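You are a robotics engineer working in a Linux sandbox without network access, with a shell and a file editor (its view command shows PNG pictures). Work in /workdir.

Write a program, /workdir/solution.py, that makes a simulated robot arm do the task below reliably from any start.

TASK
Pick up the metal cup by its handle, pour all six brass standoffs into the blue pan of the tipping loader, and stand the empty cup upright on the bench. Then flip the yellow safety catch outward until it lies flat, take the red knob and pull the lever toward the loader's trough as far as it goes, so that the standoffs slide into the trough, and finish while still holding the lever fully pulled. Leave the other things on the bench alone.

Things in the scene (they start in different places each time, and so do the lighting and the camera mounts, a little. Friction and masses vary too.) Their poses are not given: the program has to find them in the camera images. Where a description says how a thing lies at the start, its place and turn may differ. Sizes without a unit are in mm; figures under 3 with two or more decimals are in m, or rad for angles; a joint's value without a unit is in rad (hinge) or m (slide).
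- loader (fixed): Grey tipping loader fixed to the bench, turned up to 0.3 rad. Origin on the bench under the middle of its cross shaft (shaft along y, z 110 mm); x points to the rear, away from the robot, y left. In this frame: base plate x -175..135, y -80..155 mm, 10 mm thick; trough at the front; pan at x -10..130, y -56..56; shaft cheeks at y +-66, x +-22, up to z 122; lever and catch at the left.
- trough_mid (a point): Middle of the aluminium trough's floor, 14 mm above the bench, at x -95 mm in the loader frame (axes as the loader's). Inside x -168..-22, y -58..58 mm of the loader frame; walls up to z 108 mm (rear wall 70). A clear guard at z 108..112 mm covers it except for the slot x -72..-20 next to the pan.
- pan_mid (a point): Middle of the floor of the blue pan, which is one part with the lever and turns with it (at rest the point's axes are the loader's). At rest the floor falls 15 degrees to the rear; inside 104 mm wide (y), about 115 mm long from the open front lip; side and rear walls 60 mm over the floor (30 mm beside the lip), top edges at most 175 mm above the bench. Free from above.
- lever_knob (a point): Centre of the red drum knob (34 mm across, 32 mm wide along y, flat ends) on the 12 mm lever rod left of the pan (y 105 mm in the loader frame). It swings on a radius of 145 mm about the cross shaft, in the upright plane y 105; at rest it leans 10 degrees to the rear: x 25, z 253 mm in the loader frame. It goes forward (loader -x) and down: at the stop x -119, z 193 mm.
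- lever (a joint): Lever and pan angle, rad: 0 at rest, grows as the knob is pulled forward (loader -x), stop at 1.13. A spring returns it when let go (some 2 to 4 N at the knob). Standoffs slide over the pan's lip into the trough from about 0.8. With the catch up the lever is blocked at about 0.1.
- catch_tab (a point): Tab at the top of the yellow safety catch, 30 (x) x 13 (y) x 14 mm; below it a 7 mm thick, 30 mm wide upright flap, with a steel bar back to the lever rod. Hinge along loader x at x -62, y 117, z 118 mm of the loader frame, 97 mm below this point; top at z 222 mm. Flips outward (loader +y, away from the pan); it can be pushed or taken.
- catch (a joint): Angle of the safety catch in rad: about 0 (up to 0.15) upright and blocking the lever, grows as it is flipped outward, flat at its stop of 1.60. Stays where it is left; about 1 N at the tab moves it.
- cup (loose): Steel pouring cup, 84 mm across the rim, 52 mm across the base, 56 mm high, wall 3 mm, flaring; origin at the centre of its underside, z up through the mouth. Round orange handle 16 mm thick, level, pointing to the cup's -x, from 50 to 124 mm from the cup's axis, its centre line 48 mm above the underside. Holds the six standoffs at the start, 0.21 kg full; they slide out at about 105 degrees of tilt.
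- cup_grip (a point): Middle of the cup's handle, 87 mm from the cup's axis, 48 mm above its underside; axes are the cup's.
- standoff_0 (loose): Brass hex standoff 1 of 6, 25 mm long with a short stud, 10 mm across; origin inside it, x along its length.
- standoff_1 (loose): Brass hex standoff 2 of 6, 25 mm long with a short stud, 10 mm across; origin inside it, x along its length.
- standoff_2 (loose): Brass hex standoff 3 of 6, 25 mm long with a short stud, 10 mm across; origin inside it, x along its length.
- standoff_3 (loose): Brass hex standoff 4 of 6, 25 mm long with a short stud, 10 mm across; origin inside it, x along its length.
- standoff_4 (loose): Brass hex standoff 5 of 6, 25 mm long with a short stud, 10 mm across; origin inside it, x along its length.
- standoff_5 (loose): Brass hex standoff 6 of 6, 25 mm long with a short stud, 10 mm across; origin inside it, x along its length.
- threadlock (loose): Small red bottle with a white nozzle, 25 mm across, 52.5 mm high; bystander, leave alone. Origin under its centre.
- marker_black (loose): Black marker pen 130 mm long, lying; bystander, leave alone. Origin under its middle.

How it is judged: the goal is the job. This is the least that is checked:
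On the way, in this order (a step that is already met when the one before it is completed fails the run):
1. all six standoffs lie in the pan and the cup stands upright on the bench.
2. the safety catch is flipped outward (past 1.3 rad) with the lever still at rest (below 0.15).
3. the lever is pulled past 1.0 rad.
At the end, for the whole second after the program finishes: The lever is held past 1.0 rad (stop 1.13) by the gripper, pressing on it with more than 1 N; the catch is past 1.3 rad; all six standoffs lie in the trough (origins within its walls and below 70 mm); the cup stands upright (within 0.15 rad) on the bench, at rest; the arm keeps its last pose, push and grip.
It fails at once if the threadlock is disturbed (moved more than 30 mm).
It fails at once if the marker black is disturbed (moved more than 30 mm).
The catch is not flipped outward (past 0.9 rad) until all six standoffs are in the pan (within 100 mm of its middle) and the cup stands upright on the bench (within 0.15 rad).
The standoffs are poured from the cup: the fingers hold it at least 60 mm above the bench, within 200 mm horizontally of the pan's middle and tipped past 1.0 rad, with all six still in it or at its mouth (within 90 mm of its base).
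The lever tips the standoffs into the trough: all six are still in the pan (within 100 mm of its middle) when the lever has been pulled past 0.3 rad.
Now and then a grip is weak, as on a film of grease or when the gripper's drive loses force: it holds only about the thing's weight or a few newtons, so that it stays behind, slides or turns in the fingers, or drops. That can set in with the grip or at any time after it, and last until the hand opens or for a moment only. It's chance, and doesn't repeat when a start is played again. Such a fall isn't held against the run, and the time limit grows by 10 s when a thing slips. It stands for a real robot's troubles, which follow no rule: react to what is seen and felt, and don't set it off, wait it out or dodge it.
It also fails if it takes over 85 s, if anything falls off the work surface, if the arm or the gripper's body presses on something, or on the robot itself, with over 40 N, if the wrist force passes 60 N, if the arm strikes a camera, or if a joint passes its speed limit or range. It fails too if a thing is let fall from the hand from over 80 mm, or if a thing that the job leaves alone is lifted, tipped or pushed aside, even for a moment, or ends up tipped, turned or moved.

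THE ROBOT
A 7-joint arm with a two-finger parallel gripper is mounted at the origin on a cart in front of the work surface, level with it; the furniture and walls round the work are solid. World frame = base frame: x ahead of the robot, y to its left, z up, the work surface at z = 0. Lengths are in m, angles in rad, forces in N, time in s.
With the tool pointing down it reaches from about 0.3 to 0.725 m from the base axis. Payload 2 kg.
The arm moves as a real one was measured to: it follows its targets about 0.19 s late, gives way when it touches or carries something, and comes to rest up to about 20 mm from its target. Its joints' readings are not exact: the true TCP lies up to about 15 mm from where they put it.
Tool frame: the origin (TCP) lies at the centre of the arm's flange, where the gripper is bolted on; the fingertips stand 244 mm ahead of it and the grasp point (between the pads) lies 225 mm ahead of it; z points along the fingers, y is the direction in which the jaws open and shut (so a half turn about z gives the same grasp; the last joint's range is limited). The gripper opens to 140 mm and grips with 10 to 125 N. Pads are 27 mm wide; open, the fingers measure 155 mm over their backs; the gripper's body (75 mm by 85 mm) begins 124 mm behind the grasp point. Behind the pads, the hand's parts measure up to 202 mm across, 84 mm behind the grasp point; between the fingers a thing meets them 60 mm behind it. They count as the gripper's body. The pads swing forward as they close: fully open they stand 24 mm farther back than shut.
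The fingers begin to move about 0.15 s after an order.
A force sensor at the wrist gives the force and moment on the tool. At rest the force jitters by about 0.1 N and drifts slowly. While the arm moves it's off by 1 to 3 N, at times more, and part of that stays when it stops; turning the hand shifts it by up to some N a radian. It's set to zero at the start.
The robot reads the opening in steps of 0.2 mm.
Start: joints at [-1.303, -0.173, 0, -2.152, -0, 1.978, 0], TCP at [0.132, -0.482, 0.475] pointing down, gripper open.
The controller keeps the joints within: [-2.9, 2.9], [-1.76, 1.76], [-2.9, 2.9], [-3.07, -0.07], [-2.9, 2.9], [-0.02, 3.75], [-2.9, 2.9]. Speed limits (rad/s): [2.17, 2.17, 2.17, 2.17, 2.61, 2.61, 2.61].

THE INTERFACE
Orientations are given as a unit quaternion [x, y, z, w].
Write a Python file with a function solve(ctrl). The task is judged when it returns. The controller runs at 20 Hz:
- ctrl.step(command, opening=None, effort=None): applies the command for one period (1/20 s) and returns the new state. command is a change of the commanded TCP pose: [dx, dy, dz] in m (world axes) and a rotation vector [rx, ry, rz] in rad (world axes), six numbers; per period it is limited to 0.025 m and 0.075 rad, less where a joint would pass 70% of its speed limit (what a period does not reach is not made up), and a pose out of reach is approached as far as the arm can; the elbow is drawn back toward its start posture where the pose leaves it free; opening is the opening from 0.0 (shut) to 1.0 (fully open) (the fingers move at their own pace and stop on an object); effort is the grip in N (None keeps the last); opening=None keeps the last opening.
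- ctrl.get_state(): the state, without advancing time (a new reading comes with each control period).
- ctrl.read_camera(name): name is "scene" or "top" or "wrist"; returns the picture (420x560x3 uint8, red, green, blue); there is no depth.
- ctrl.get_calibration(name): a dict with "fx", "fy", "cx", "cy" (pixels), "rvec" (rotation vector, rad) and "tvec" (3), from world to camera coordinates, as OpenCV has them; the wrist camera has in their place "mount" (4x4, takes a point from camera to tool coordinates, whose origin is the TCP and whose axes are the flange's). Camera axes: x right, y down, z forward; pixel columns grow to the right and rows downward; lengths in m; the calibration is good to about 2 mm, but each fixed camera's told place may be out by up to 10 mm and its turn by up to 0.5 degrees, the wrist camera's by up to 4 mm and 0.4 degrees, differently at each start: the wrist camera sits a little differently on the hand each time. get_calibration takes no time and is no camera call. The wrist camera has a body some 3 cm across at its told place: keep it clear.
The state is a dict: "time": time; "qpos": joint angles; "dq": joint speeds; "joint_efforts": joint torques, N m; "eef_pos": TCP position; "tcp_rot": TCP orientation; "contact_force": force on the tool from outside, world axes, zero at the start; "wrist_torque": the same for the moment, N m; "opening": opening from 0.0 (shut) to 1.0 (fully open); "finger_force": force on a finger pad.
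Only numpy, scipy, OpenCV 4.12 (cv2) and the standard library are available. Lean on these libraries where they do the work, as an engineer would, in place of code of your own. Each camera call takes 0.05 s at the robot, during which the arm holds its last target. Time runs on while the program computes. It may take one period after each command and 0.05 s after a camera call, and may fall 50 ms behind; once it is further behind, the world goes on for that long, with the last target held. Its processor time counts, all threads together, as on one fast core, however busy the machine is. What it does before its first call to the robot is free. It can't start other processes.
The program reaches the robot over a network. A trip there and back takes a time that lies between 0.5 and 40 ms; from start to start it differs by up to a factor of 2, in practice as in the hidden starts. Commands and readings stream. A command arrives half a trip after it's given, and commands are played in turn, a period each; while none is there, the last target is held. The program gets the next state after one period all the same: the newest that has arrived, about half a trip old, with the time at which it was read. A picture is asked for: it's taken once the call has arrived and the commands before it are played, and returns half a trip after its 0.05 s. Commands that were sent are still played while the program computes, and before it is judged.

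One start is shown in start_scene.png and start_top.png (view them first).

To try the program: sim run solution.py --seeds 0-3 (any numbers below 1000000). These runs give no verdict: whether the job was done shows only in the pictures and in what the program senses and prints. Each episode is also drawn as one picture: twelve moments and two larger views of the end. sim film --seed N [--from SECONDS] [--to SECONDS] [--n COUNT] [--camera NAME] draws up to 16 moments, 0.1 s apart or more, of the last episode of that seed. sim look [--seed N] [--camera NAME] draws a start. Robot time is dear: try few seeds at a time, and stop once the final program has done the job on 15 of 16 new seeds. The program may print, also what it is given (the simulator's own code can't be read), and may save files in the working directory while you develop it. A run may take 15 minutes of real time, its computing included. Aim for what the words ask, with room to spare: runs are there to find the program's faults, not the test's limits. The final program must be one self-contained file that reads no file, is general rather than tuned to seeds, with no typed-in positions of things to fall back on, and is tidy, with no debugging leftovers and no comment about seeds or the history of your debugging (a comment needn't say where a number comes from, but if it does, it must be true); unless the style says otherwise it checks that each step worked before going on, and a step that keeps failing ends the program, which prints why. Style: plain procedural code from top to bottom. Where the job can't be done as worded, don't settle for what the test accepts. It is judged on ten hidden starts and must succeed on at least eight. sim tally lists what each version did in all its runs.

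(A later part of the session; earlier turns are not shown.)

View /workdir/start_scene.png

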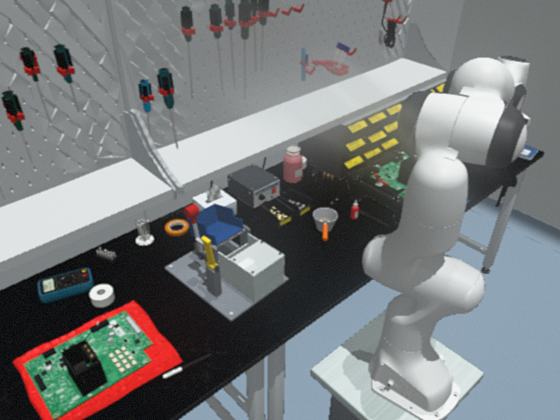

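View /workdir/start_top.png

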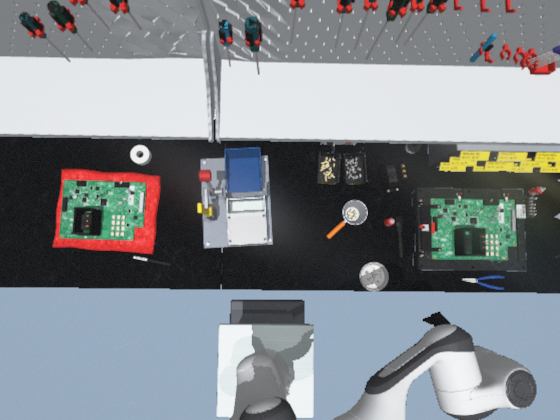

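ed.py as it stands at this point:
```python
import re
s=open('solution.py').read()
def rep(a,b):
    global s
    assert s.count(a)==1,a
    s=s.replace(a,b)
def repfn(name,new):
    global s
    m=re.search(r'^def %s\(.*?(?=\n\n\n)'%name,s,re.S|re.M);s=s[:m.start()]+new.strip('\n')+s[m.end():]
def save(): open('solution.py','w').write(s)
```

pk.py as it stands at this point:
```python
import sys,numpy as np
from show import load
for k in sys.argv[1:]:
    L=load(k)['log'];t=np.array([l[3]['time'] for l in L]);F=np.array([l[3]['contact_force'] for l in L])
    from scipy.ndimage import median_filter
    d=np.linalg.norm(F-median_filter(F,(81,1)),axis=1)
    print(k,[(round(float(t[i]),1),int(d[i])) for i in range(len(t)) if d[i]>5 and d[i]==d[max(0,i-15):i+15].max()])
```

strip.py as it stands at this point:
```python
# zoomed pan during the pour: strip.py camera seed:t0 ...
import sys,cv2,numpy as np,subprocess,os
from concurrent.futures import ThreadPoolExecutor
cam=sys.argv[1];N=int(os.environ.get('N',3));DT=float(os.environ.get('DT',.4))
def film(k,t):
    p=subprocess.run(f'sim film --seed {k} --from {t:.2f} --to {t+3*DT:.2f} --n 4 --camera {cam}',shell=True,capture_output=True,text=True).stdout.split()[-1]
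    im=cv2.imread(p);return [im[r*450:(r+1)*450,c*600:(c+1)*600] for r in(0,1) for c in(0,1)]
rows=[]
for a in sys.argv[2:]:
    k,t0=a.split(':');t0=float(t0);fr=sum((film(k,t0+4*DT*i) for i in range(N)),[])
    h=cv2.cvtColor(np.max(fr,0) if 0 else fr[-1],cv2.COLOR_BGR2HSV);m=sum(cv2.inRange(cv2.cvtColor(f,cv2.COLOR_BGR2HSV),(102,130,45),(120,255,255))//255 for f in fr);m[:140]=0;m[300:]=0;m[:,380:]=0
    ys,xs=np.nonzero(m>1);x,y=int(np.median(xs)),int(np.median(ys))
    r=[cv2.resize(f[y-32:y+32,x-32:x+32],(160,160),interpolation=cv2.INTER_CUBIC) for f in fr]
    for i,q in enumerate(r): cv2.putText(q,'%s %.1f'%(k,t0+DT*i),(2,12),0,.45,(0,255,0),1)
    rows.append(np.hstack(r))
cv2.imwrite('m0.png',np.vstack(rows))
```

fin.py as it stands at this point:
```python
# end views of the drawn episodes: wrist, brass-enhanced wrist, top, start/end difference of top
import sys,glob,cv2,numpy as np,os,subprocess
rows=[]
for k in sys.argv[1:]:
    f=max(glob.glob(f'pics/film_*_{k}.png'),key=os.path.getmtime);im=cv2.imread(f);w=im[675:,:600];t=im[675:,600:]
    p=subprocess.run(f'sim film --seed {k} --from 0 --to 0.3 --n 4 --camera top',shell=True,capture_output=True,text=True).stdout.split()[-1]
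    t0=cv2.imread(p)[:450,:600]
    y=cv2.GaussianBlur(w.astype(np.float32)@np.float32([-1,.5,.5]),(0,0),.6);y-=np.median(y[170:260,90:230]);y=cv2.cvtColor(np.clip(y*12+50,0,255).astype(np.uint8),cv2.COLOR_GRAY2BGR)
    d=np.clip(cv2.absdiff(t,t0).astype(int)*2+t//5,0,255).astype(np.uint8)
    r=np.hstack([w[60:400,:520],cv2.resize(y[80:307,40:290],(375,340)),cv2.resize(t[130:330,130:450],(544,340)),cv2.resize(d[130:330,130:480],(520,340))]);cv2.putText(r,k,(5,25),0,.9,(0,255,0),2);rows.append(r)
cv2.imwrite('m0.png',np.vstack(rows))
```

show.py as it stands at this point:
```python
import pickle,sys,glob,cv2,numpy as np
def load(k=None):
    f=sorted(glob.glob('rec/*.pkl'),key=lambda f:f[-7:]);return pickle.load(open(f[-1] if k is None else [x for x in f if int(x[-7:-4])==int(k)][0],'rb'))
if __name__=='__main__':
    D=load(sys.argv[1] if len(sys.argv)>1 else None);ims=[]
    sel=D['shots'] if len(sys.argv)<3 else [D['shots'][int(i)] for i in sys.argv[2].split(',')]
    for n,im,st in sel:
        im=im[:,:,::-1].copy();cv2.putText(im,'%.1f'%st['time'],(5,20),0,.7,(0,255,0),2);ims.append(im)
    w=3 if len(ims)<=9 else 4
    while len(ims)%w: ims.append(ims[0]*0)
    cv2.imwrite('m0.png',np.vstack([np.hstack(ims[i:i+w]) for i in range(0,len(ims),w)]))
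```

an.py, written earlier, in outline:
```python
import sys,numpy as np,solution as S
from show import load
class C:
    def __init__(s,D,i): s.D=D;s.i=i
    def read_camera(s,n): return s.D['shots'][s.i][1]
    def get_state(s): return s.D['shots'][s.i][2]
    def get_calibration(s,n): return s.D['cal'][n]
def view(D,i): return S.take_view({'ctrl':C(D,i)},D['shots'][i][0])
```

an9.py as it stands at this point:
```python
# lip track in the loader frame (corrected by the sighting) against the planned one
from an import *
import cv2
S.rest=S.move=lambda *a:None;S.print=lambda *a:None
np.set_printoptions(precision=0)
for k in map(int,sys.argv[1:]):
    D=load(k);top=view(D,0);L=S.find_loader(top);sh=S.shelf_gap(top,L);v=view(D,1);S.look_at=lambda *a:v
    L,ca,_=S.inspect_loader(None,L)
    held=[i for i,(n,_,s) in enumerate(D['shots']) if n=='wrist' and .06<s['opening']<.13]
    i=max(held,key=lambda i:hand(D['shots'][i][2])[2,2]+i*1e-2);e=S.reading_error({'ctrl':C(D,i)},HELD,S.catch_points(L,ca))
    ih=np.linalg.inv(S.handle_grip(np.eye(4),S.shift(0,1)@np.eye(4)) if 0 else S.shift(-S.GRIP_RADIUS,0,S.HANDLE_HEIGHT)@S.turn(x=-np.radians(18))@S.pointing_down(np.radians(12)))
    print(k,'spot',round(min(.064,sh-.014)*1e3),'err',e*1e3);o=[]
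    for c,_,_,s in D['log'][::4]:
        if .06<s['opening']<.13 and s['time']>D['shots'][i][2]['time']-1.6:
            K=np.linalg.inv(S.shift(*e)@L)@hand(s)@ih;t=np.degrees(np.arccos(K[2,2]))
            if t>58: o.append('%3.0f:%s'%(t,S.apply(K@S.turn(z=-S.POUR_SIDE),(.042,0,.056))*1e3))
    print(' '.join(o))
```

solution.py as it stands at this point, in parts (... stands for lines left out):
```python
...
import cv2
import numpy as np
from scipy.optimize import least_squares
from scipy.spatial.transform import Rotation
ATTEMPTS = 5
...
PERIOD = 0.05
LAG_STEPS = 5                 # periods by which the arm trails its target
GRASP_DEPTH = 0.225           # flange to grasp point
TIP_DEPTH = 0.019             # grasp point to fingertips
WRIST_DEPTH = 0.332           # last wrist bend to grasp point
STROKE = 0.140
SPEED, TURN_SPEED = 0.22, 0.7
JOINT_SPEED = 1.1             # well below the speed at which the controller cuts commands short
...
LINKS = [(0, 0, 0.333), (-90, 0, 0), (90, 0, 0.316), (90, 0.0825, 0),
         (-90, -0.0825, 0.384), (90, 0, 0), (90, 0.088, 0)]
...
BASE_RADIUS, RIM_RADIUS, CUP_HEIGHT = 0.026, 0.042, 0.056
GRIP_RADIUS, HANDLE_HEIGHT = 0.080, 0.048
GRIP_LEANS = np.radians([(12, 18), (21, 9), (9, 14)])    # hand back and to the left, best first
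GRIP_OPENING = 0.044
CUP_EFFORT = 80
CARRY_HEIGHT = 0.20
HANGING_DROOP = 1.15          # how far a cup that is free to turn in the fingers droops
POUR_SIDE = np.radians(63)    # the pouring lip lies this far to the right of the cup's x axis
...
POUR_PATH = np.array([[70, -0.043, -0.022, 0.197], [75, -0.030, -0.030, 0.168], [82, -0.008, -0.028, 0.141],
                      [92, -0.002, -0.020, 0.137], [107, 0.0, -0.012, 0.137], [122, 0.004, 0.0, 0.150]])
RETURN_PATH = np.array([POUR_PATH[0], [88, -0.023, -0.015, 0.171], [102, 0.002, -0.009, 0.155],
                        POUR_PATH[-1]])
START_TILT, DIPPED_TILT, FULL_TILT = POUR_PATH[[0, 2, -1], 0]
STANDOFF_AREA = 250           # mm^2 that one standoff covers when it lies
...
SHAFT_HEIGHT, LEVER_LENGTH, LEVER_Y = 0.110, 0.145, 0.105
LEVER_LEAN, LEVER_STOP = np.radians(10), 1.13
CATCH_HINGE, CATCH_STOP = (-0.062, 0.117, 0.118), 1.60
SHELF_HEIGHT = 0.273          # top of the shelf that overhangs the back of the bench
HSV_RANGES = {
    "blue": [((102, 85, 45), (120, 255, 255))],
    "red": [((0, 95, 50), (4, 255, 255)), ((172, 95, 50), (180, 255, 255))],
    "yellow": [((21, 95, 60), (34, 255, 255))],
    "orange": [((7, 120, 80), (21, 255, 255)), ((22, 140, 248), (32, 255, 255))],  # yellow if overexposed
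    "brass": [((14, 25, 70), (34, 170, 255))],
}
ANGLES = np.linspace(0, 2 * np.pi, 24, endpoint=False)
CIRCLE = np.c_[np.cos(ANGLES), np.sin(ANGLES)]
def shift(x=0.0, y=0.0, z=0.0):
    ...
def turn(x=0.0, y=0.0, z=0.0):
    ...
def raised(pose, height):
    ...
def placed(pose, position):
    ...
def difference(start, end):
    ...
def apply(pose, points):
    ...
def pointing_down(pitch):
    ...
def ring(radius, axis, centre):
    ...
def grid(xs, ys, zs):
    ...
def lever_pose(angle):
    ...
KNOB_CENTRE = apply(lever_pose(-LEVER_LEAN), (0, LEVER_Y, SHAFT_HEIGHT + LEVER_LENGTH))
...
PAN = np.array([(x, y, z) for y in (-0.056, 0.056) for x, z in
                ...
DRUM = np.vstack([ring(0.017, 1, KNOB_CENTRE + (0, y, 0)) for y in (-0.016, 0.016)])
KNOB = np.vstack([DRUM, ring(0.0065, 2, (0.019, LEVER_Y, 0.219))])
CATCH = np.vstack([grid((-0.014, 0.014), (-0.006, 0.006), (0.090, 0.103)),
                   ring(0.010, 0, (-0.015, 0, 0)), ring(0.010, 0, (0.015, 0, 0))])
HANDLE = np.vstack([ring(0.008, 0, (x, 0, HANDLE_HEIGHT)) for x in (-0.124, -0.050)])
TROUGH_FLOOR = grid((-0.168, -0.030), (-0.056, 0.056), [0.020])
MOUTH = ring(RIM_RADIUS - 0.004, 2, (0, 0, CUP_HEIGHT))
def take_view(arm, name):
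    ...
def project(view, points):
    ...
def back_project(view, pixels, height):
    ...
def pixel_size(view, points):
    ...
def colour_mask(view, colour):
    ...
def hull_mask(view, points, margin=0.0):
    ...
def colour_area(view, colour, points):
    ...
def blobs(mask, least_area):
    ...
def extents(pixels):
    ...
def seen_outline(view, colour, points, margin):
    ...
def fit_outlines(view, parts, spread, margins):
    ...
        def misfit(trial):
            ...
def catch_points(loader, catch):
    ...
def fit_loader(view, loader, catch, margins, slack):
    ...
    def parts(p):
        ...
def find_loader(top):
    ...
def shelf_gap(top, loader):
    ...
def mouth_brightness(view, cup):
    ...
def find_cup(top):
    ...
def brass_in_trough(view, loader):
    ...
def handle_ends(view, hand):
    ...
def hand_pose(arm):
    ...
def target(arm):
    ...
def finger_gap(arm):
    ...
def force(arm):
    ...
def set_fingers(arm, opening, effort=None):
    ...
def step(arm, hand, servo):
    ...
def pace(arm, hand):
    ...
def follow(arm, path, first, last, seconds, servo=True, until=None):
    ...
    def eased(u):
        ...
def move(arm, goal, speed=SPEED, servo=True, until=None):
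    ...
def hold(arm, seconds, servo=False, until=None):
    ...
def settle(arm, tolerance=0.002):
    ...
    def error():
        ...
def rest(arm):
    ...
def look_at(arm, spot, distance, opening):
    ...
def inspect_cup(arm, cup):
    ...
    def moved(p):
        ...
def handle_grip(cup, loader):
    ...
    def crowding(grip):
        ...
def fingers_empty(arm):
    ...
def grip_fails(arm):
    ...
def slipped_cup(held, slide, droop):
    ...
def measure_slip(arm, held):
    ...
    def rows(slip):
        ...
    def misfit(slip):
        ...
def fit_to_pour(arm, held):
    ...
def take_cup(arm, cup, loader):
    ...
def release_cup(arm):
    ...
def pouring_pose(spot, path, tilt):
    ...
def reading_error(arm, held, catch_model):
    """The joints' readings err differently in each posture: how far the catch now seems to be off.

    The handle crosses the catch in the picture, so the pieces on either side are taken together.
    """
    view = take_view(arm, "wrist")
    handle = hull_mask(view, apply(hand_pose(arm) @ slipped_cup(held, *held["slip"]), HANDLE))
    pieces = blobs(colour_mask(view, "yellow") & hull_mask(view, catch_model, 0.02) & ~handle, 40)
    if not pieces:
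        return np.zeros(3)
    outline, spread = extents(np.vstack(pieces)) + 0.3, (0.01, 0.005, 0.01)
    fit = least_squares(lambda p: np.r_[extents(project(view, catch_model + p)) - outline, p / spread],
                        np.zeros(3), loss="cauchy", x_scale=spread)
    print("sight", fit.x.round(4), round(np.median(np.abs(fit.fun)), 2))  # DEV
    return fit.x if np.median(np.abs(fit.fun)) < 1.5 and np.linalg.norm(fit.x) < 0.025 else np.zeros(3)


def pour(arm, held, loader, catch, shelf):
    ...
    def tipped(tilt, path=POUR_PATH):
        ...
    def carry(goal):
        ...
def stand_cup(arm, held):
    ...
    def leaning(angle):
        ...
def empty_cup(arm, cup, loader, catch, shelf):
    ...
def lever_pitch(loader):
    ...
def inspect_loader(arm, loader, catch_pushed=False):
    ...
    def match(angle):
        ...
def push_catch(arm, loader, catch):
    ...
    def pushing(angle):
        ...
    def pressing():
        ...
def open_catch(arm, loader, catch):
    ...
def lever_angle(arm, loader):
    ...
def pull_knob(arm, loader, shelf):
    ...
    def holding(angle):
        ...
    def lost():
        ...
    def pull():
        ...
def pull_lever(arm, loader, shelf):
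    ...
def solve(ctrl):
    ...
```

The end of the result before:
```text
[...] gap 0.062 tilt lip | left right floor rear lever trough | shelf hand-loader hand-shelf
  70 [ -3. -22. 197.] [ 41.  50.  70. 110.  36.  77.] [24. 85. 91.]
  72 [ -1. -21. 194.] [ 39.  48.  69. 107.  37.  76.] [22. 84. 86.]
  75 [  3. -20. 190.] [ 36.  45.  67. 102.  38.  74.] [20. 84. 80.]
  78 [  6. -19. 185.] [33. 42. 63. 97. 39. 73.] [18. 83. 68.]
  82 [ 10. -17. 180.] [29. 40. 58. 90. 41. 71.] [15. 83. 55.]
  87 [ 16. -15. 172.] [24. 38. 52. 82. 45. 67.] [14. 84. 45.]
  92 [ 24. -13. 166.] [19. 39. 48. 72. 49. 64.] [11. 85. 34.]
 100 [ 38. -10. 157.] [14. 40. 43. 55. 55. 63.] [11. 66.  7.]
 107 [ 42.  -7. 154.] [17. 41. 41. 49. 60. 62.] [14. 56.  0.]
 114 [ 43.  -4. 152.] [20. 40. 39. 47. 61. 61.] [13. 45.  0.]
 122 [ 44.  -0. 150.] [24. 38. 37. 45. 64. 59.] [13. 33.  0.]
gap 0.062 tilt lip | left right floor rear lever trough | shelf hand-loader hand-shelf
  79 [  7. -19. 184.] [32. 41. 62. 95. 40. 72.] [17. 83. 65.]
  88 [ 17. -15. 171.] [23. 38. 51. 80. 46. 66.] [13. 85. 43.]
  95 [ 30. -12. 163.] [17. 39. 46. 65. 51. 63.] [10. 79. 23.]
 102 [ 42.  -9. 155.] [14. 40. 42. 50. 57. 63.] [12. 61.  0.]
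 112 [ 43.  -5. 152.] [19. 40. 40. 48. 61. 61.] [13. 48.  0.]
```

```bash
cd /workdir; cp solution_dev.py solution.py; python3 - <<'E'
from ed import *
rep('''    return fit.x if np.median(np.abs(fit.fun)) < 1.5 and np.linalg.norm(fit.x) < 0.025 else np.zeros(3)''',
'''    credible = np.median(np.abs(fit.fun)) < 1.5 and np.abs(fit.x / spread).max() < 2
    return fit.x if credible else np.zeros(3)''')
save()
E
cp solution.py solution_dev.py; cat solution_dev.py wrap.py > dev.py; cat >> dev.py <<'E'
_pour=pour
def pour(*a):
    r=_pour(*a)
    if r: raise RuntimeError('test stop')
    return r
E
sim run dev.py --seeds 5,206,214; sim tally | tail -2; sed -i 's/i=max(held,key=lambda i:hand(D\[.shots.\]\[i\]\[2\])\[2,2\]+i\*1e-2)/i=[i for i in held if -hand(D["shots"][i][2])[2,2]<.85][-2]/; s/min(.064,sh-.014)/min(.052,sh-.022)/; s/-1.6:/-.3:/' an9.py; python3 an9.py 21 22 23; python3 pk.py 21 22 23
```

```text
seed 5: ran (27.66 s)
  peaks (forces smoothed over 0.04 s; joint_speed as a share of its limit): {'wrist_N': 4.7, 'joint_speed': 0.47}
  printed:
    0.1 top [0.649 0.124] -0.05 0.062 [ 0.476 -0.249] 0.31
    5.2 loader [0.6568 0.1217 0.0085] 0.12 0.46 0
    8.9 cup [ 0.4789 -0.2611  0.0007] [-0.0008 -0.0122  0.0007 -0.021 ] 0.28 121.0 439
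    17.0 sight [-0.0057 -0.0047 -0.0036] 0.39
    26.3 Stopped: test stop.
    rec 98556300_022
seed 206: ran (27.57 s)
  peaks (forces smoothed over 0.04 s; joint_speed as a share of its limit): {'wrist_N': 5.0, 'joint_speed': 0.52}
  printed:
    0.1 top [0.502 0.177] -0.2 0.20400000000000001 [ 0.527 -0.306] -0.38
    5.3 loader [0.5151 0.1738 0.0073] 0.1 0.74 0
    9.6 cup [ 0.5323 -0.3142  0.0015] [ 0.0079 -0.0056  0.0015 -0.0063] 0.27 148.0 471
    16.8 sight [-0.0069  0.0027 -0.0061] 0.43
    26.3 Stopped: test stop.
    rec 95288996_023
seed 214: ran (25.83 s)
  peaks (forces smoothed over 0.04 s; joint_speed as a share of its limit): {'wrist_N': 6.02, 'joint_speed': 0.48}
  printed:
    0.1 top [0.609 0.083] 0.01 0.101 [ 0.572 -0.292] -0.59
    4.9 loader [0.6185 0.0844 0.0108] 0.14 0.39 0
    8.6 cup [ 0.5801 -0.2941  0.0016] [ 0.0082  0.0026  0.0016 -0.0204] 0.35 114.0 551
    15.4 sight [-0.0039 -0.0034 -0.0079] 0.44
    24.5 Stopped: test stop.
    rec 99645770_021
seed 5 drawn, picture: /workdir/pics/film_130_5.png
seed 206 drawn, picture: /workdir/pics/film_130_206.png
seed 214 drawn, picture: /workdir/pics/film_130_214.png
3 run
version 18, dev.py: 3 runs, on seeds 5,206,214; peak wrist force 6 N, highest fall 15 mm, largest shift of a thing to be left alone 0 mm
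The program as it stands hasn't run.
21 spot 52 err [-4. -3. -8.]
 69:[ 14. -25. 201.]  69:[ 15. -23. 203.]  69:[ 15. -23. 203.]  69:[ 15. -25. 203.]  69:[ 11. -28. 198.]  70:[ 11. -29. 190.]  72:[ 14. -32. 176.]  74:[ 19. -35. 161.]  76:[ 29. -35. 153.]  78:[ 38. -34. 146.]  80:[ 44. -34. 139.]  80:[ 46. -34. 140.]  80:[ 47. -32. 142.]  80:[ 47. -32. 143.]  81:[ 45. -33. 142.]  83:[ 44. -31. 138.]  87:[ 47. -27. 136.]  91:[ 50. -24. 134.]  95:[ 51. -22. 133.] 100:[ 52. -20. 132.] 105:[ 53. -16. 133.] 110:[ 55. -12. 137.] 114:[ 56.  -9. 141.] 117:[ 57.  -7. 143.] 119:[ 58.  -5. 144.] 120:[ 60.  -5. 148.] 120:[ 61.  -6. 152.] 121:[ 60.  -6. 152.] 121:[ 57.  -5. 150.] 120:[ 58.  -5. 149.] 116:[ 64.  -8. 151.] 110:[ 65. -11. 160.] 103:[ 59. -11. 167.]  95:[ 46. -10. 175.]  87:[ 31. -11. 184.]  80:[ 20. -12. 192.]  75:[ 12. -14. 196.]  72:[ 10. -18. 198.]  70:[  8. -32. 194.]  64:[  1. -67. 188.]
22 spot 40 err [-6. -5. -4.]
 69:[  5. -21. 200.]  69:[  6. -19. 202.]  69:[  6. -19. 202.]  69:[  5. -19. 201.]  69:[  2. -23. 196.]  70:[  1. -26. 190.]  72:[  3. -29. 176.]  74:[  7. -33. 160.]  76:[ 16. -33. 152.]  78:[ 25. -34. 145.]  80:[ 31. -33. 138.]  80:[ 33. -32. 139.]  80:[ 34. -31. 141.]  80:[ 34. -31. 142.]  81:[ 32. -31. 142.]  83:[ 31. -29. 138.]  87:[ 33. -26. 135.]  91:[ 37. -23. 134.]  95:[ 38. -20. 133.] 100:[ 38. -18. 133.] 105:[ 39. -14. 134.] 110:[ 41. -10. 138.] 114:[ 43.  -7. 142.] 117:[ 44.  -5. 144.] 119:[ 45.  -3. 145.] 120:[ 47.  -3. 148.] 120:[ 48.  -4. 152.] 121:[ 47.  -4. 153.] 121:[ 45.  -3. 151.] 120:[ 45.  -3. 150.] 117:[ 50.  -5. 152.] 111:[ 51.  -8. 160.] 103:[ 45.  -8. 167.]  95:[ 32.  -6. 174.]  87:[ 17.  -8. 184.]  80:[  5.  -9. 191.]  75:[ -2. -13. 195.]  72:[ -4. -17. 197.]  71:[ -6. -28. 194.]  66:[ -9. -59. 191.]  59:[ -13. -106.  198.]
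23 spot 52 err [-7.  3. -6.]
 69:[ 16. -28. 200.]  69:[ 16. -25. 200.]  69:[ 17. -25. 200.]  69:[ 16. -24. 199.]  69:[ 14. -23. 195.]  71:[ 17. -26. 188.]  72:[ 24. -31. 175.]  74:[ 30. -34. 159.]  76:[ 33. -32. 148.]  78:[ 41. -31. 144.]  80:[ 49. -33. 138.]  80:[ 49. -34. 137.]  80:[ 49. -32. 138.]  80:[ 49. -31. 139.]  81:[ 48. -31. 142.]  84:[ 48. -29. 142.]  87:[ 49. -27. 137.]  91:[ 53. -23. 133.]  96:[ 54. -20. 133.] 100:[ 55. -18. 133.] 105:[ 56. -14. 134.] 110:[ 57. -10. 137.] 114:[ 59.  -7. 140.] 117:[ 59.  -5. 142.] 119:[ 61.  -3. 144.] 120:[ 63.  -3. 147.] 121:[ 65.  -2. 152.] 121:[ 63.  -3. 153.] 121:[ 61.  -3. 150.] 120:[ 63.  -2. 145.] 116:[ 67.  -3. 148.] 110:[ 66.  -5. 157.] 103:[ 60.  -9. 164.]  95:[ 45.  -8. 172.]  87:[ 29.  -9. 181.]  79:[ 18. -13. 190.]  74:[ 12. -17. 196.]  72:[ 10. -18. 197.]  70:[ 11. -29. 192.]  66:[ 16. -62. 189.]  59:[  29. -110.  193.]
21 [(11.5, 6)]
22 []
23 []
```

```bash
cd /workdir; DT=.5 python3 strip.py top 5:18.5 206:18.3 214:16.9; cp m0.png m1.png; grep -v '# DEV' solution_dev.py > solution.py; md5sum solution.py; sim run solution.py --seeds 300-303; sim tally | tail -2; python3 fin.py 300 301 302 303
```

View /workdir/m1.png

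View /workdir/m0.png

```text
3e2e826aeef4e564634a9dc8018a04e4  solution.py
seed 300: ran (9.55 s)
  peaks (forces smoothed over 0.04 s; joint_speed as a share of its limit): {'wrist_N': 2.52, 'joint_speed': 0.33}
  printed:
    Stopped: the cup does not stand upright on the bench.
seed 301: ran (53.09 s)
  peaks (forces smoothed over 0.04 s; joint_speed as a share of its limit): {'wrist_N': 16.31, 'joint_speed': 0.52}
  printed:
    Done: the standoffs are in the trough and the lever is held at its stop.
seed 302: ran (65.68 s)
  peaks (forces smoothed over 0.04 s; joint_speed as a share of its limit): {'wrist_N': 15.2, 'joint_speed': 0.55}
  printed:
    The knob was not held at the stop.
    Done: the standoffs are in the trough and the lever is held at its stop.
seed 303: ran (51.27 s)
  peaks (forces smoothed over 0.04 s; joint_speed as a share of its limit): {'wrist_N': 10.99, 'joint_speed': 0.5}
  printed:
    Done: the standoffs are in the trough and the lever is held at its stop.
seed 300 drawn, picture: /workdir/pics/film_134_300.png
seed 301 drawn, picture: /workdir/pics/film_134_301.png
seed 302 drawn, picture: /workdir/pics/film_134_302.png
seed 303 drawn, picture: /workdir/pics/film_134_303.png
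4 run
version 18, dev.py: 3 runs, on seeds 5,206,214; peak wrist force 6 N, highest fall 15 mm, largest shift of a thing to be left alone 0 mm
version 19, solution.py as it stands: 4 runs, on seeds 300-303; peak wrist force 16 N, highest fall 84 mm, largest shift of a thing to be left alone 0 mm
```

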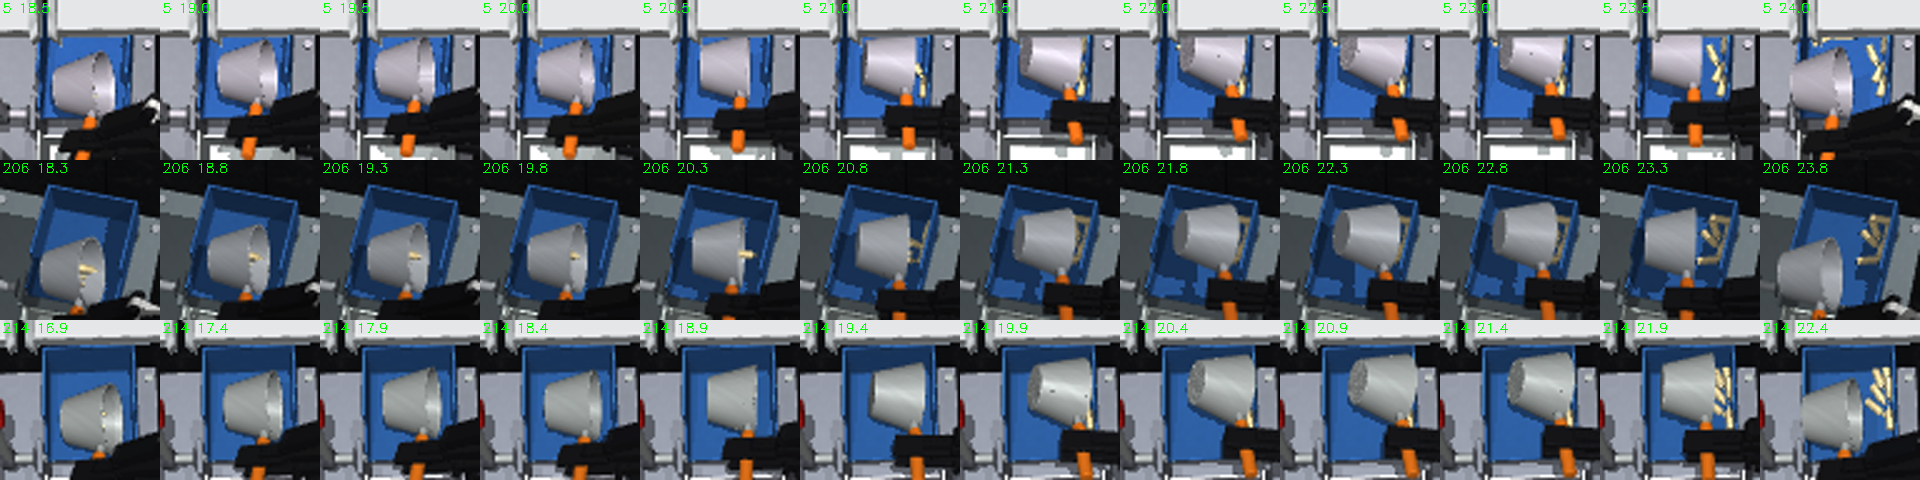

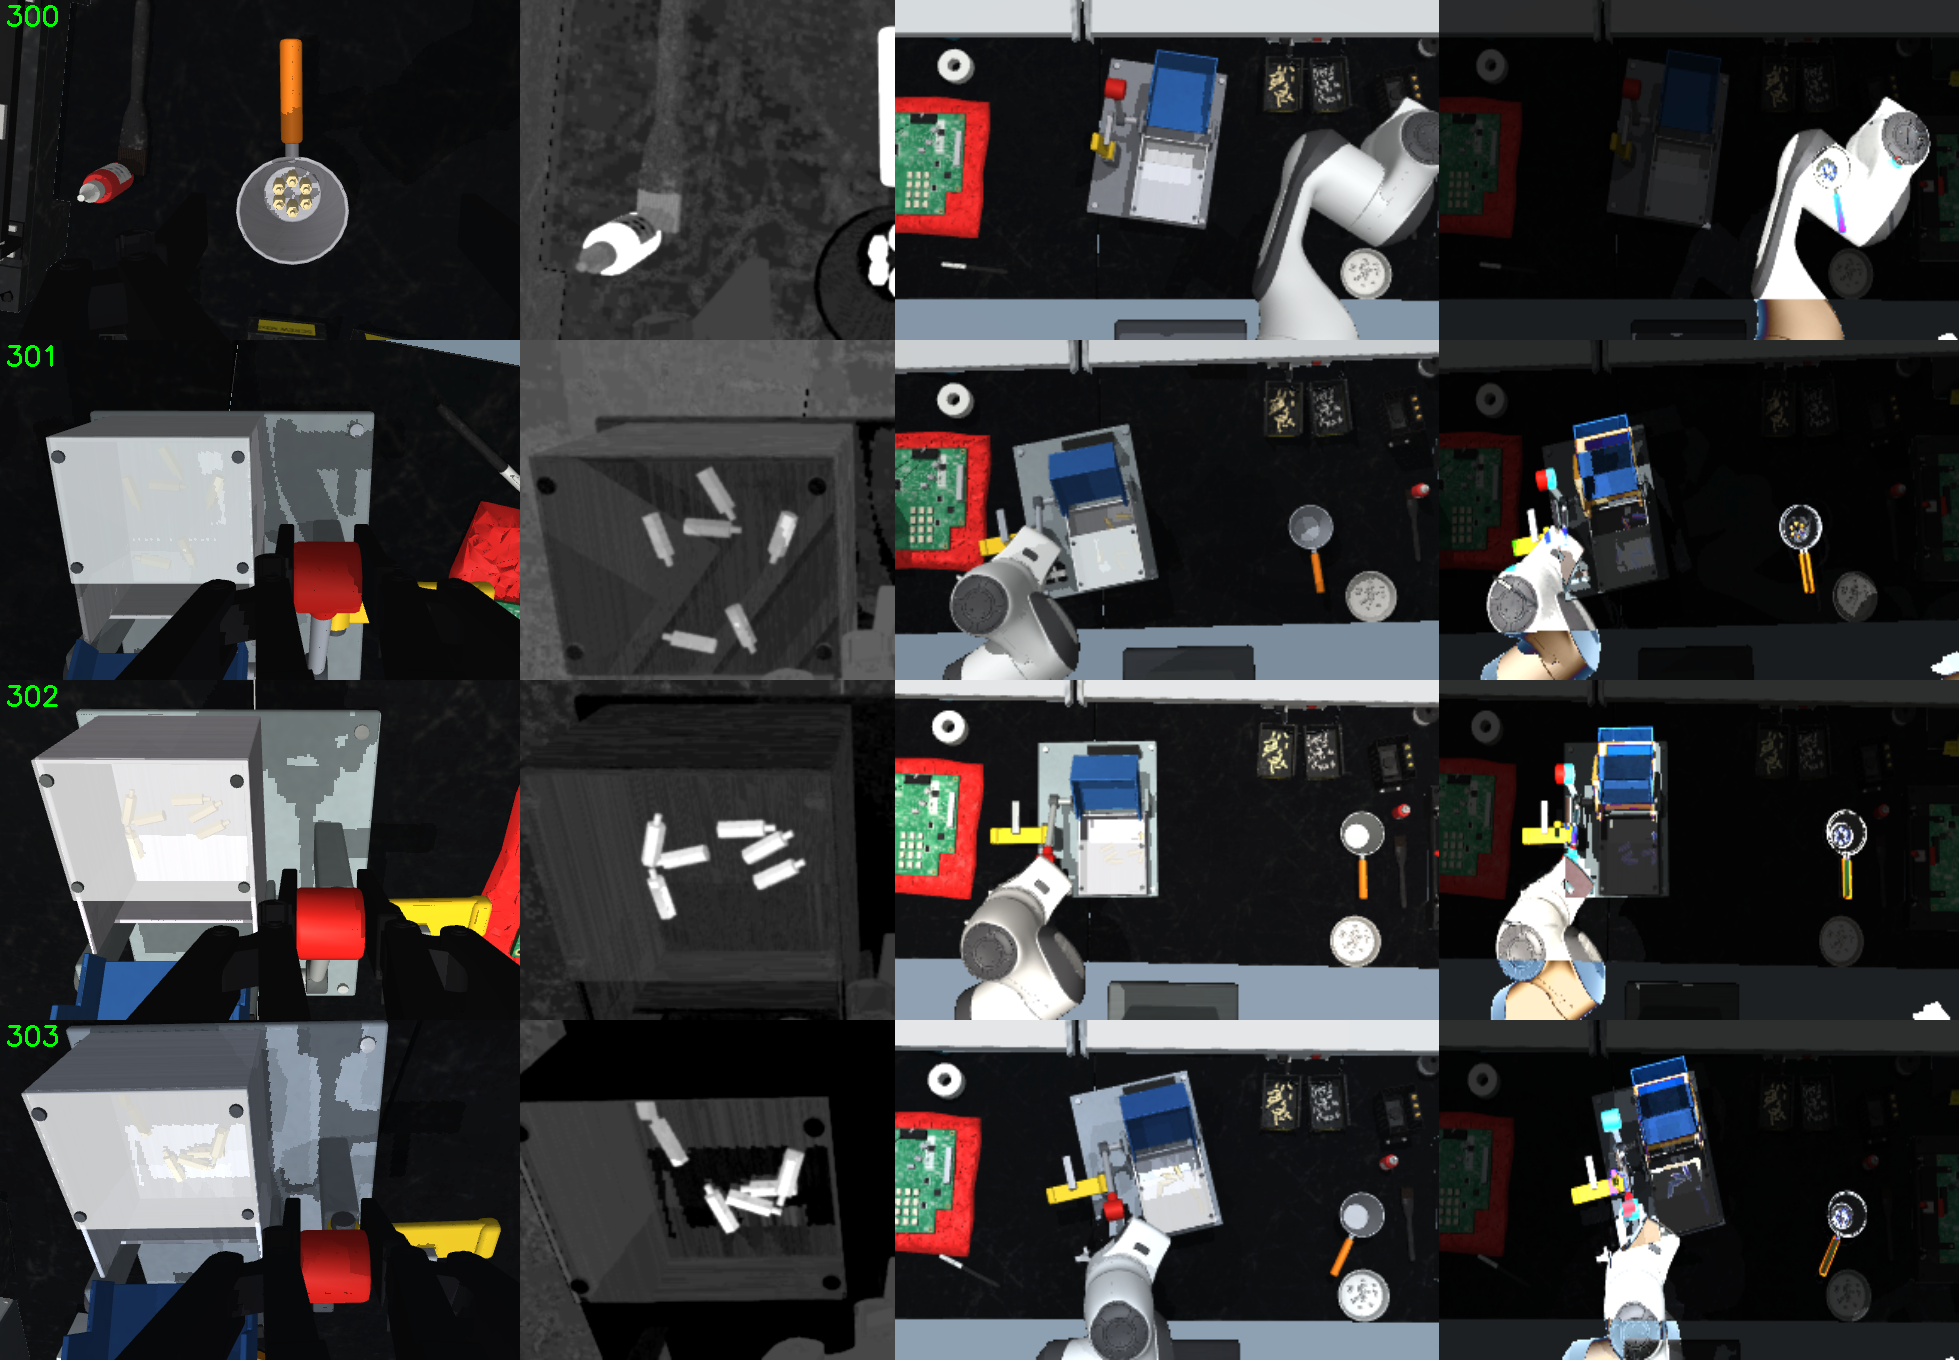

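```bash
cd /workdir; cat solution_dev.py wrap.py > dev.py; cat >> dev.py <<'E'
def take_cup(*a): raise RuntimeError('test stop')
E
sim run dev.py --seeds 300; python3 show.py 24; sim film --seed 302 --from 47 --to 56 --n 16 --camera wrist; cat > an10.py <<'E'
from an import *
import cv2
np.set_printoptions(precision=4)
D=load(24);cup=S.find_cup(view(D,0));v=view(D,2)
def moved(p): return cup@S.shift(*p[:3])@S.turn(z=p[3])
p,m=S.fit_outlines(v,lambda p:[('orange',S.apply(moved(p),S.HANDLE))],(.05,.05,.008,.5),(.07,.03,.008));c=moved(p)
print(p,m,S.mouth_brightness(v,c),np.percentile(v['hsv'][:,:,2],40))
im=v['rgb'][:,:,::-1].copy();cv2.polylines(im,[cv2.convexHull(S.project(v,S.apply(c,S.HANDLE)).round().astype(np.int32))],True,(255,0,0))
cv2.imwrite('m1.png',cv2.resize(np.hstack([im[:300,200:400],cv2.cvtColor(S.colour_mask(v,'orange'),8)[:300,200:400]]),None,fx=3,fy=3,interpolation=0))
print(v['hsv'][90,255:310].T)
E
python3 an10.py
```

View /workdir/m1.png

```text
seed 300: ran (9.55 s)
  peaks (forces smoothed over 0.04 s; joint_speed as a share of its limit): {'wrist_N': 2.52, 'joint_speed': 0.33}
  printed:
    0.1 top [ 0.582 -0.001] -0.14 0.127 [ 0.511 -0.318] 0.18
    4.6 loader [ 0.5909 -0.0032  0.0111] 0.12 0.38 0
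    8.2 cup [ 0.5135 -0.3336  0.0302] [-0.0007 -0.0153  0.0302 -0.2054] 1.99 175.0 221
    8.2 Stopped: the cup does not stand upright on the bench.
    rec 98644867_024
seed 300 drawn, picture: /workdir/pics/film_135_300.png
1 run
picture: /workdir/pics/part_85_302.png
[-0.0007 -0.0153  0.0302 -0.2054] 1.9869692191100725 175.0 40.0
[[  7   7   7   7   7   7   7   7   7   6   7   6   7   7   7   7   7   7   6   7   7   7   7   7   6   7   6   7   7   7   7   7   7   7   6   7   8   6   7   7   6   7   6   7   6   8   6   7   7
    6   6   5   7   6   7]
 [ 98 100 100 103 104 104 103 102 105 103 106 104 102 102 103 105 103 102 104 102 102 103  97 101 102 103 103 105 106 110 110 110 107 104 104 104 107 104 107 107 105 110 103 104 106 105 100 102 101
  102  97  97  99  96 100]
 [130 133 133 134 135 135 138 137 138 138 140 142 143 142 144 143 143 143 145 145 145 146 144 147 142 143 143 141 139 139 137 137 136 135 135 133 131 130 129 126 124 123 124 120 118 117 117 117 114
  112 110 108 108 104 102]]
```

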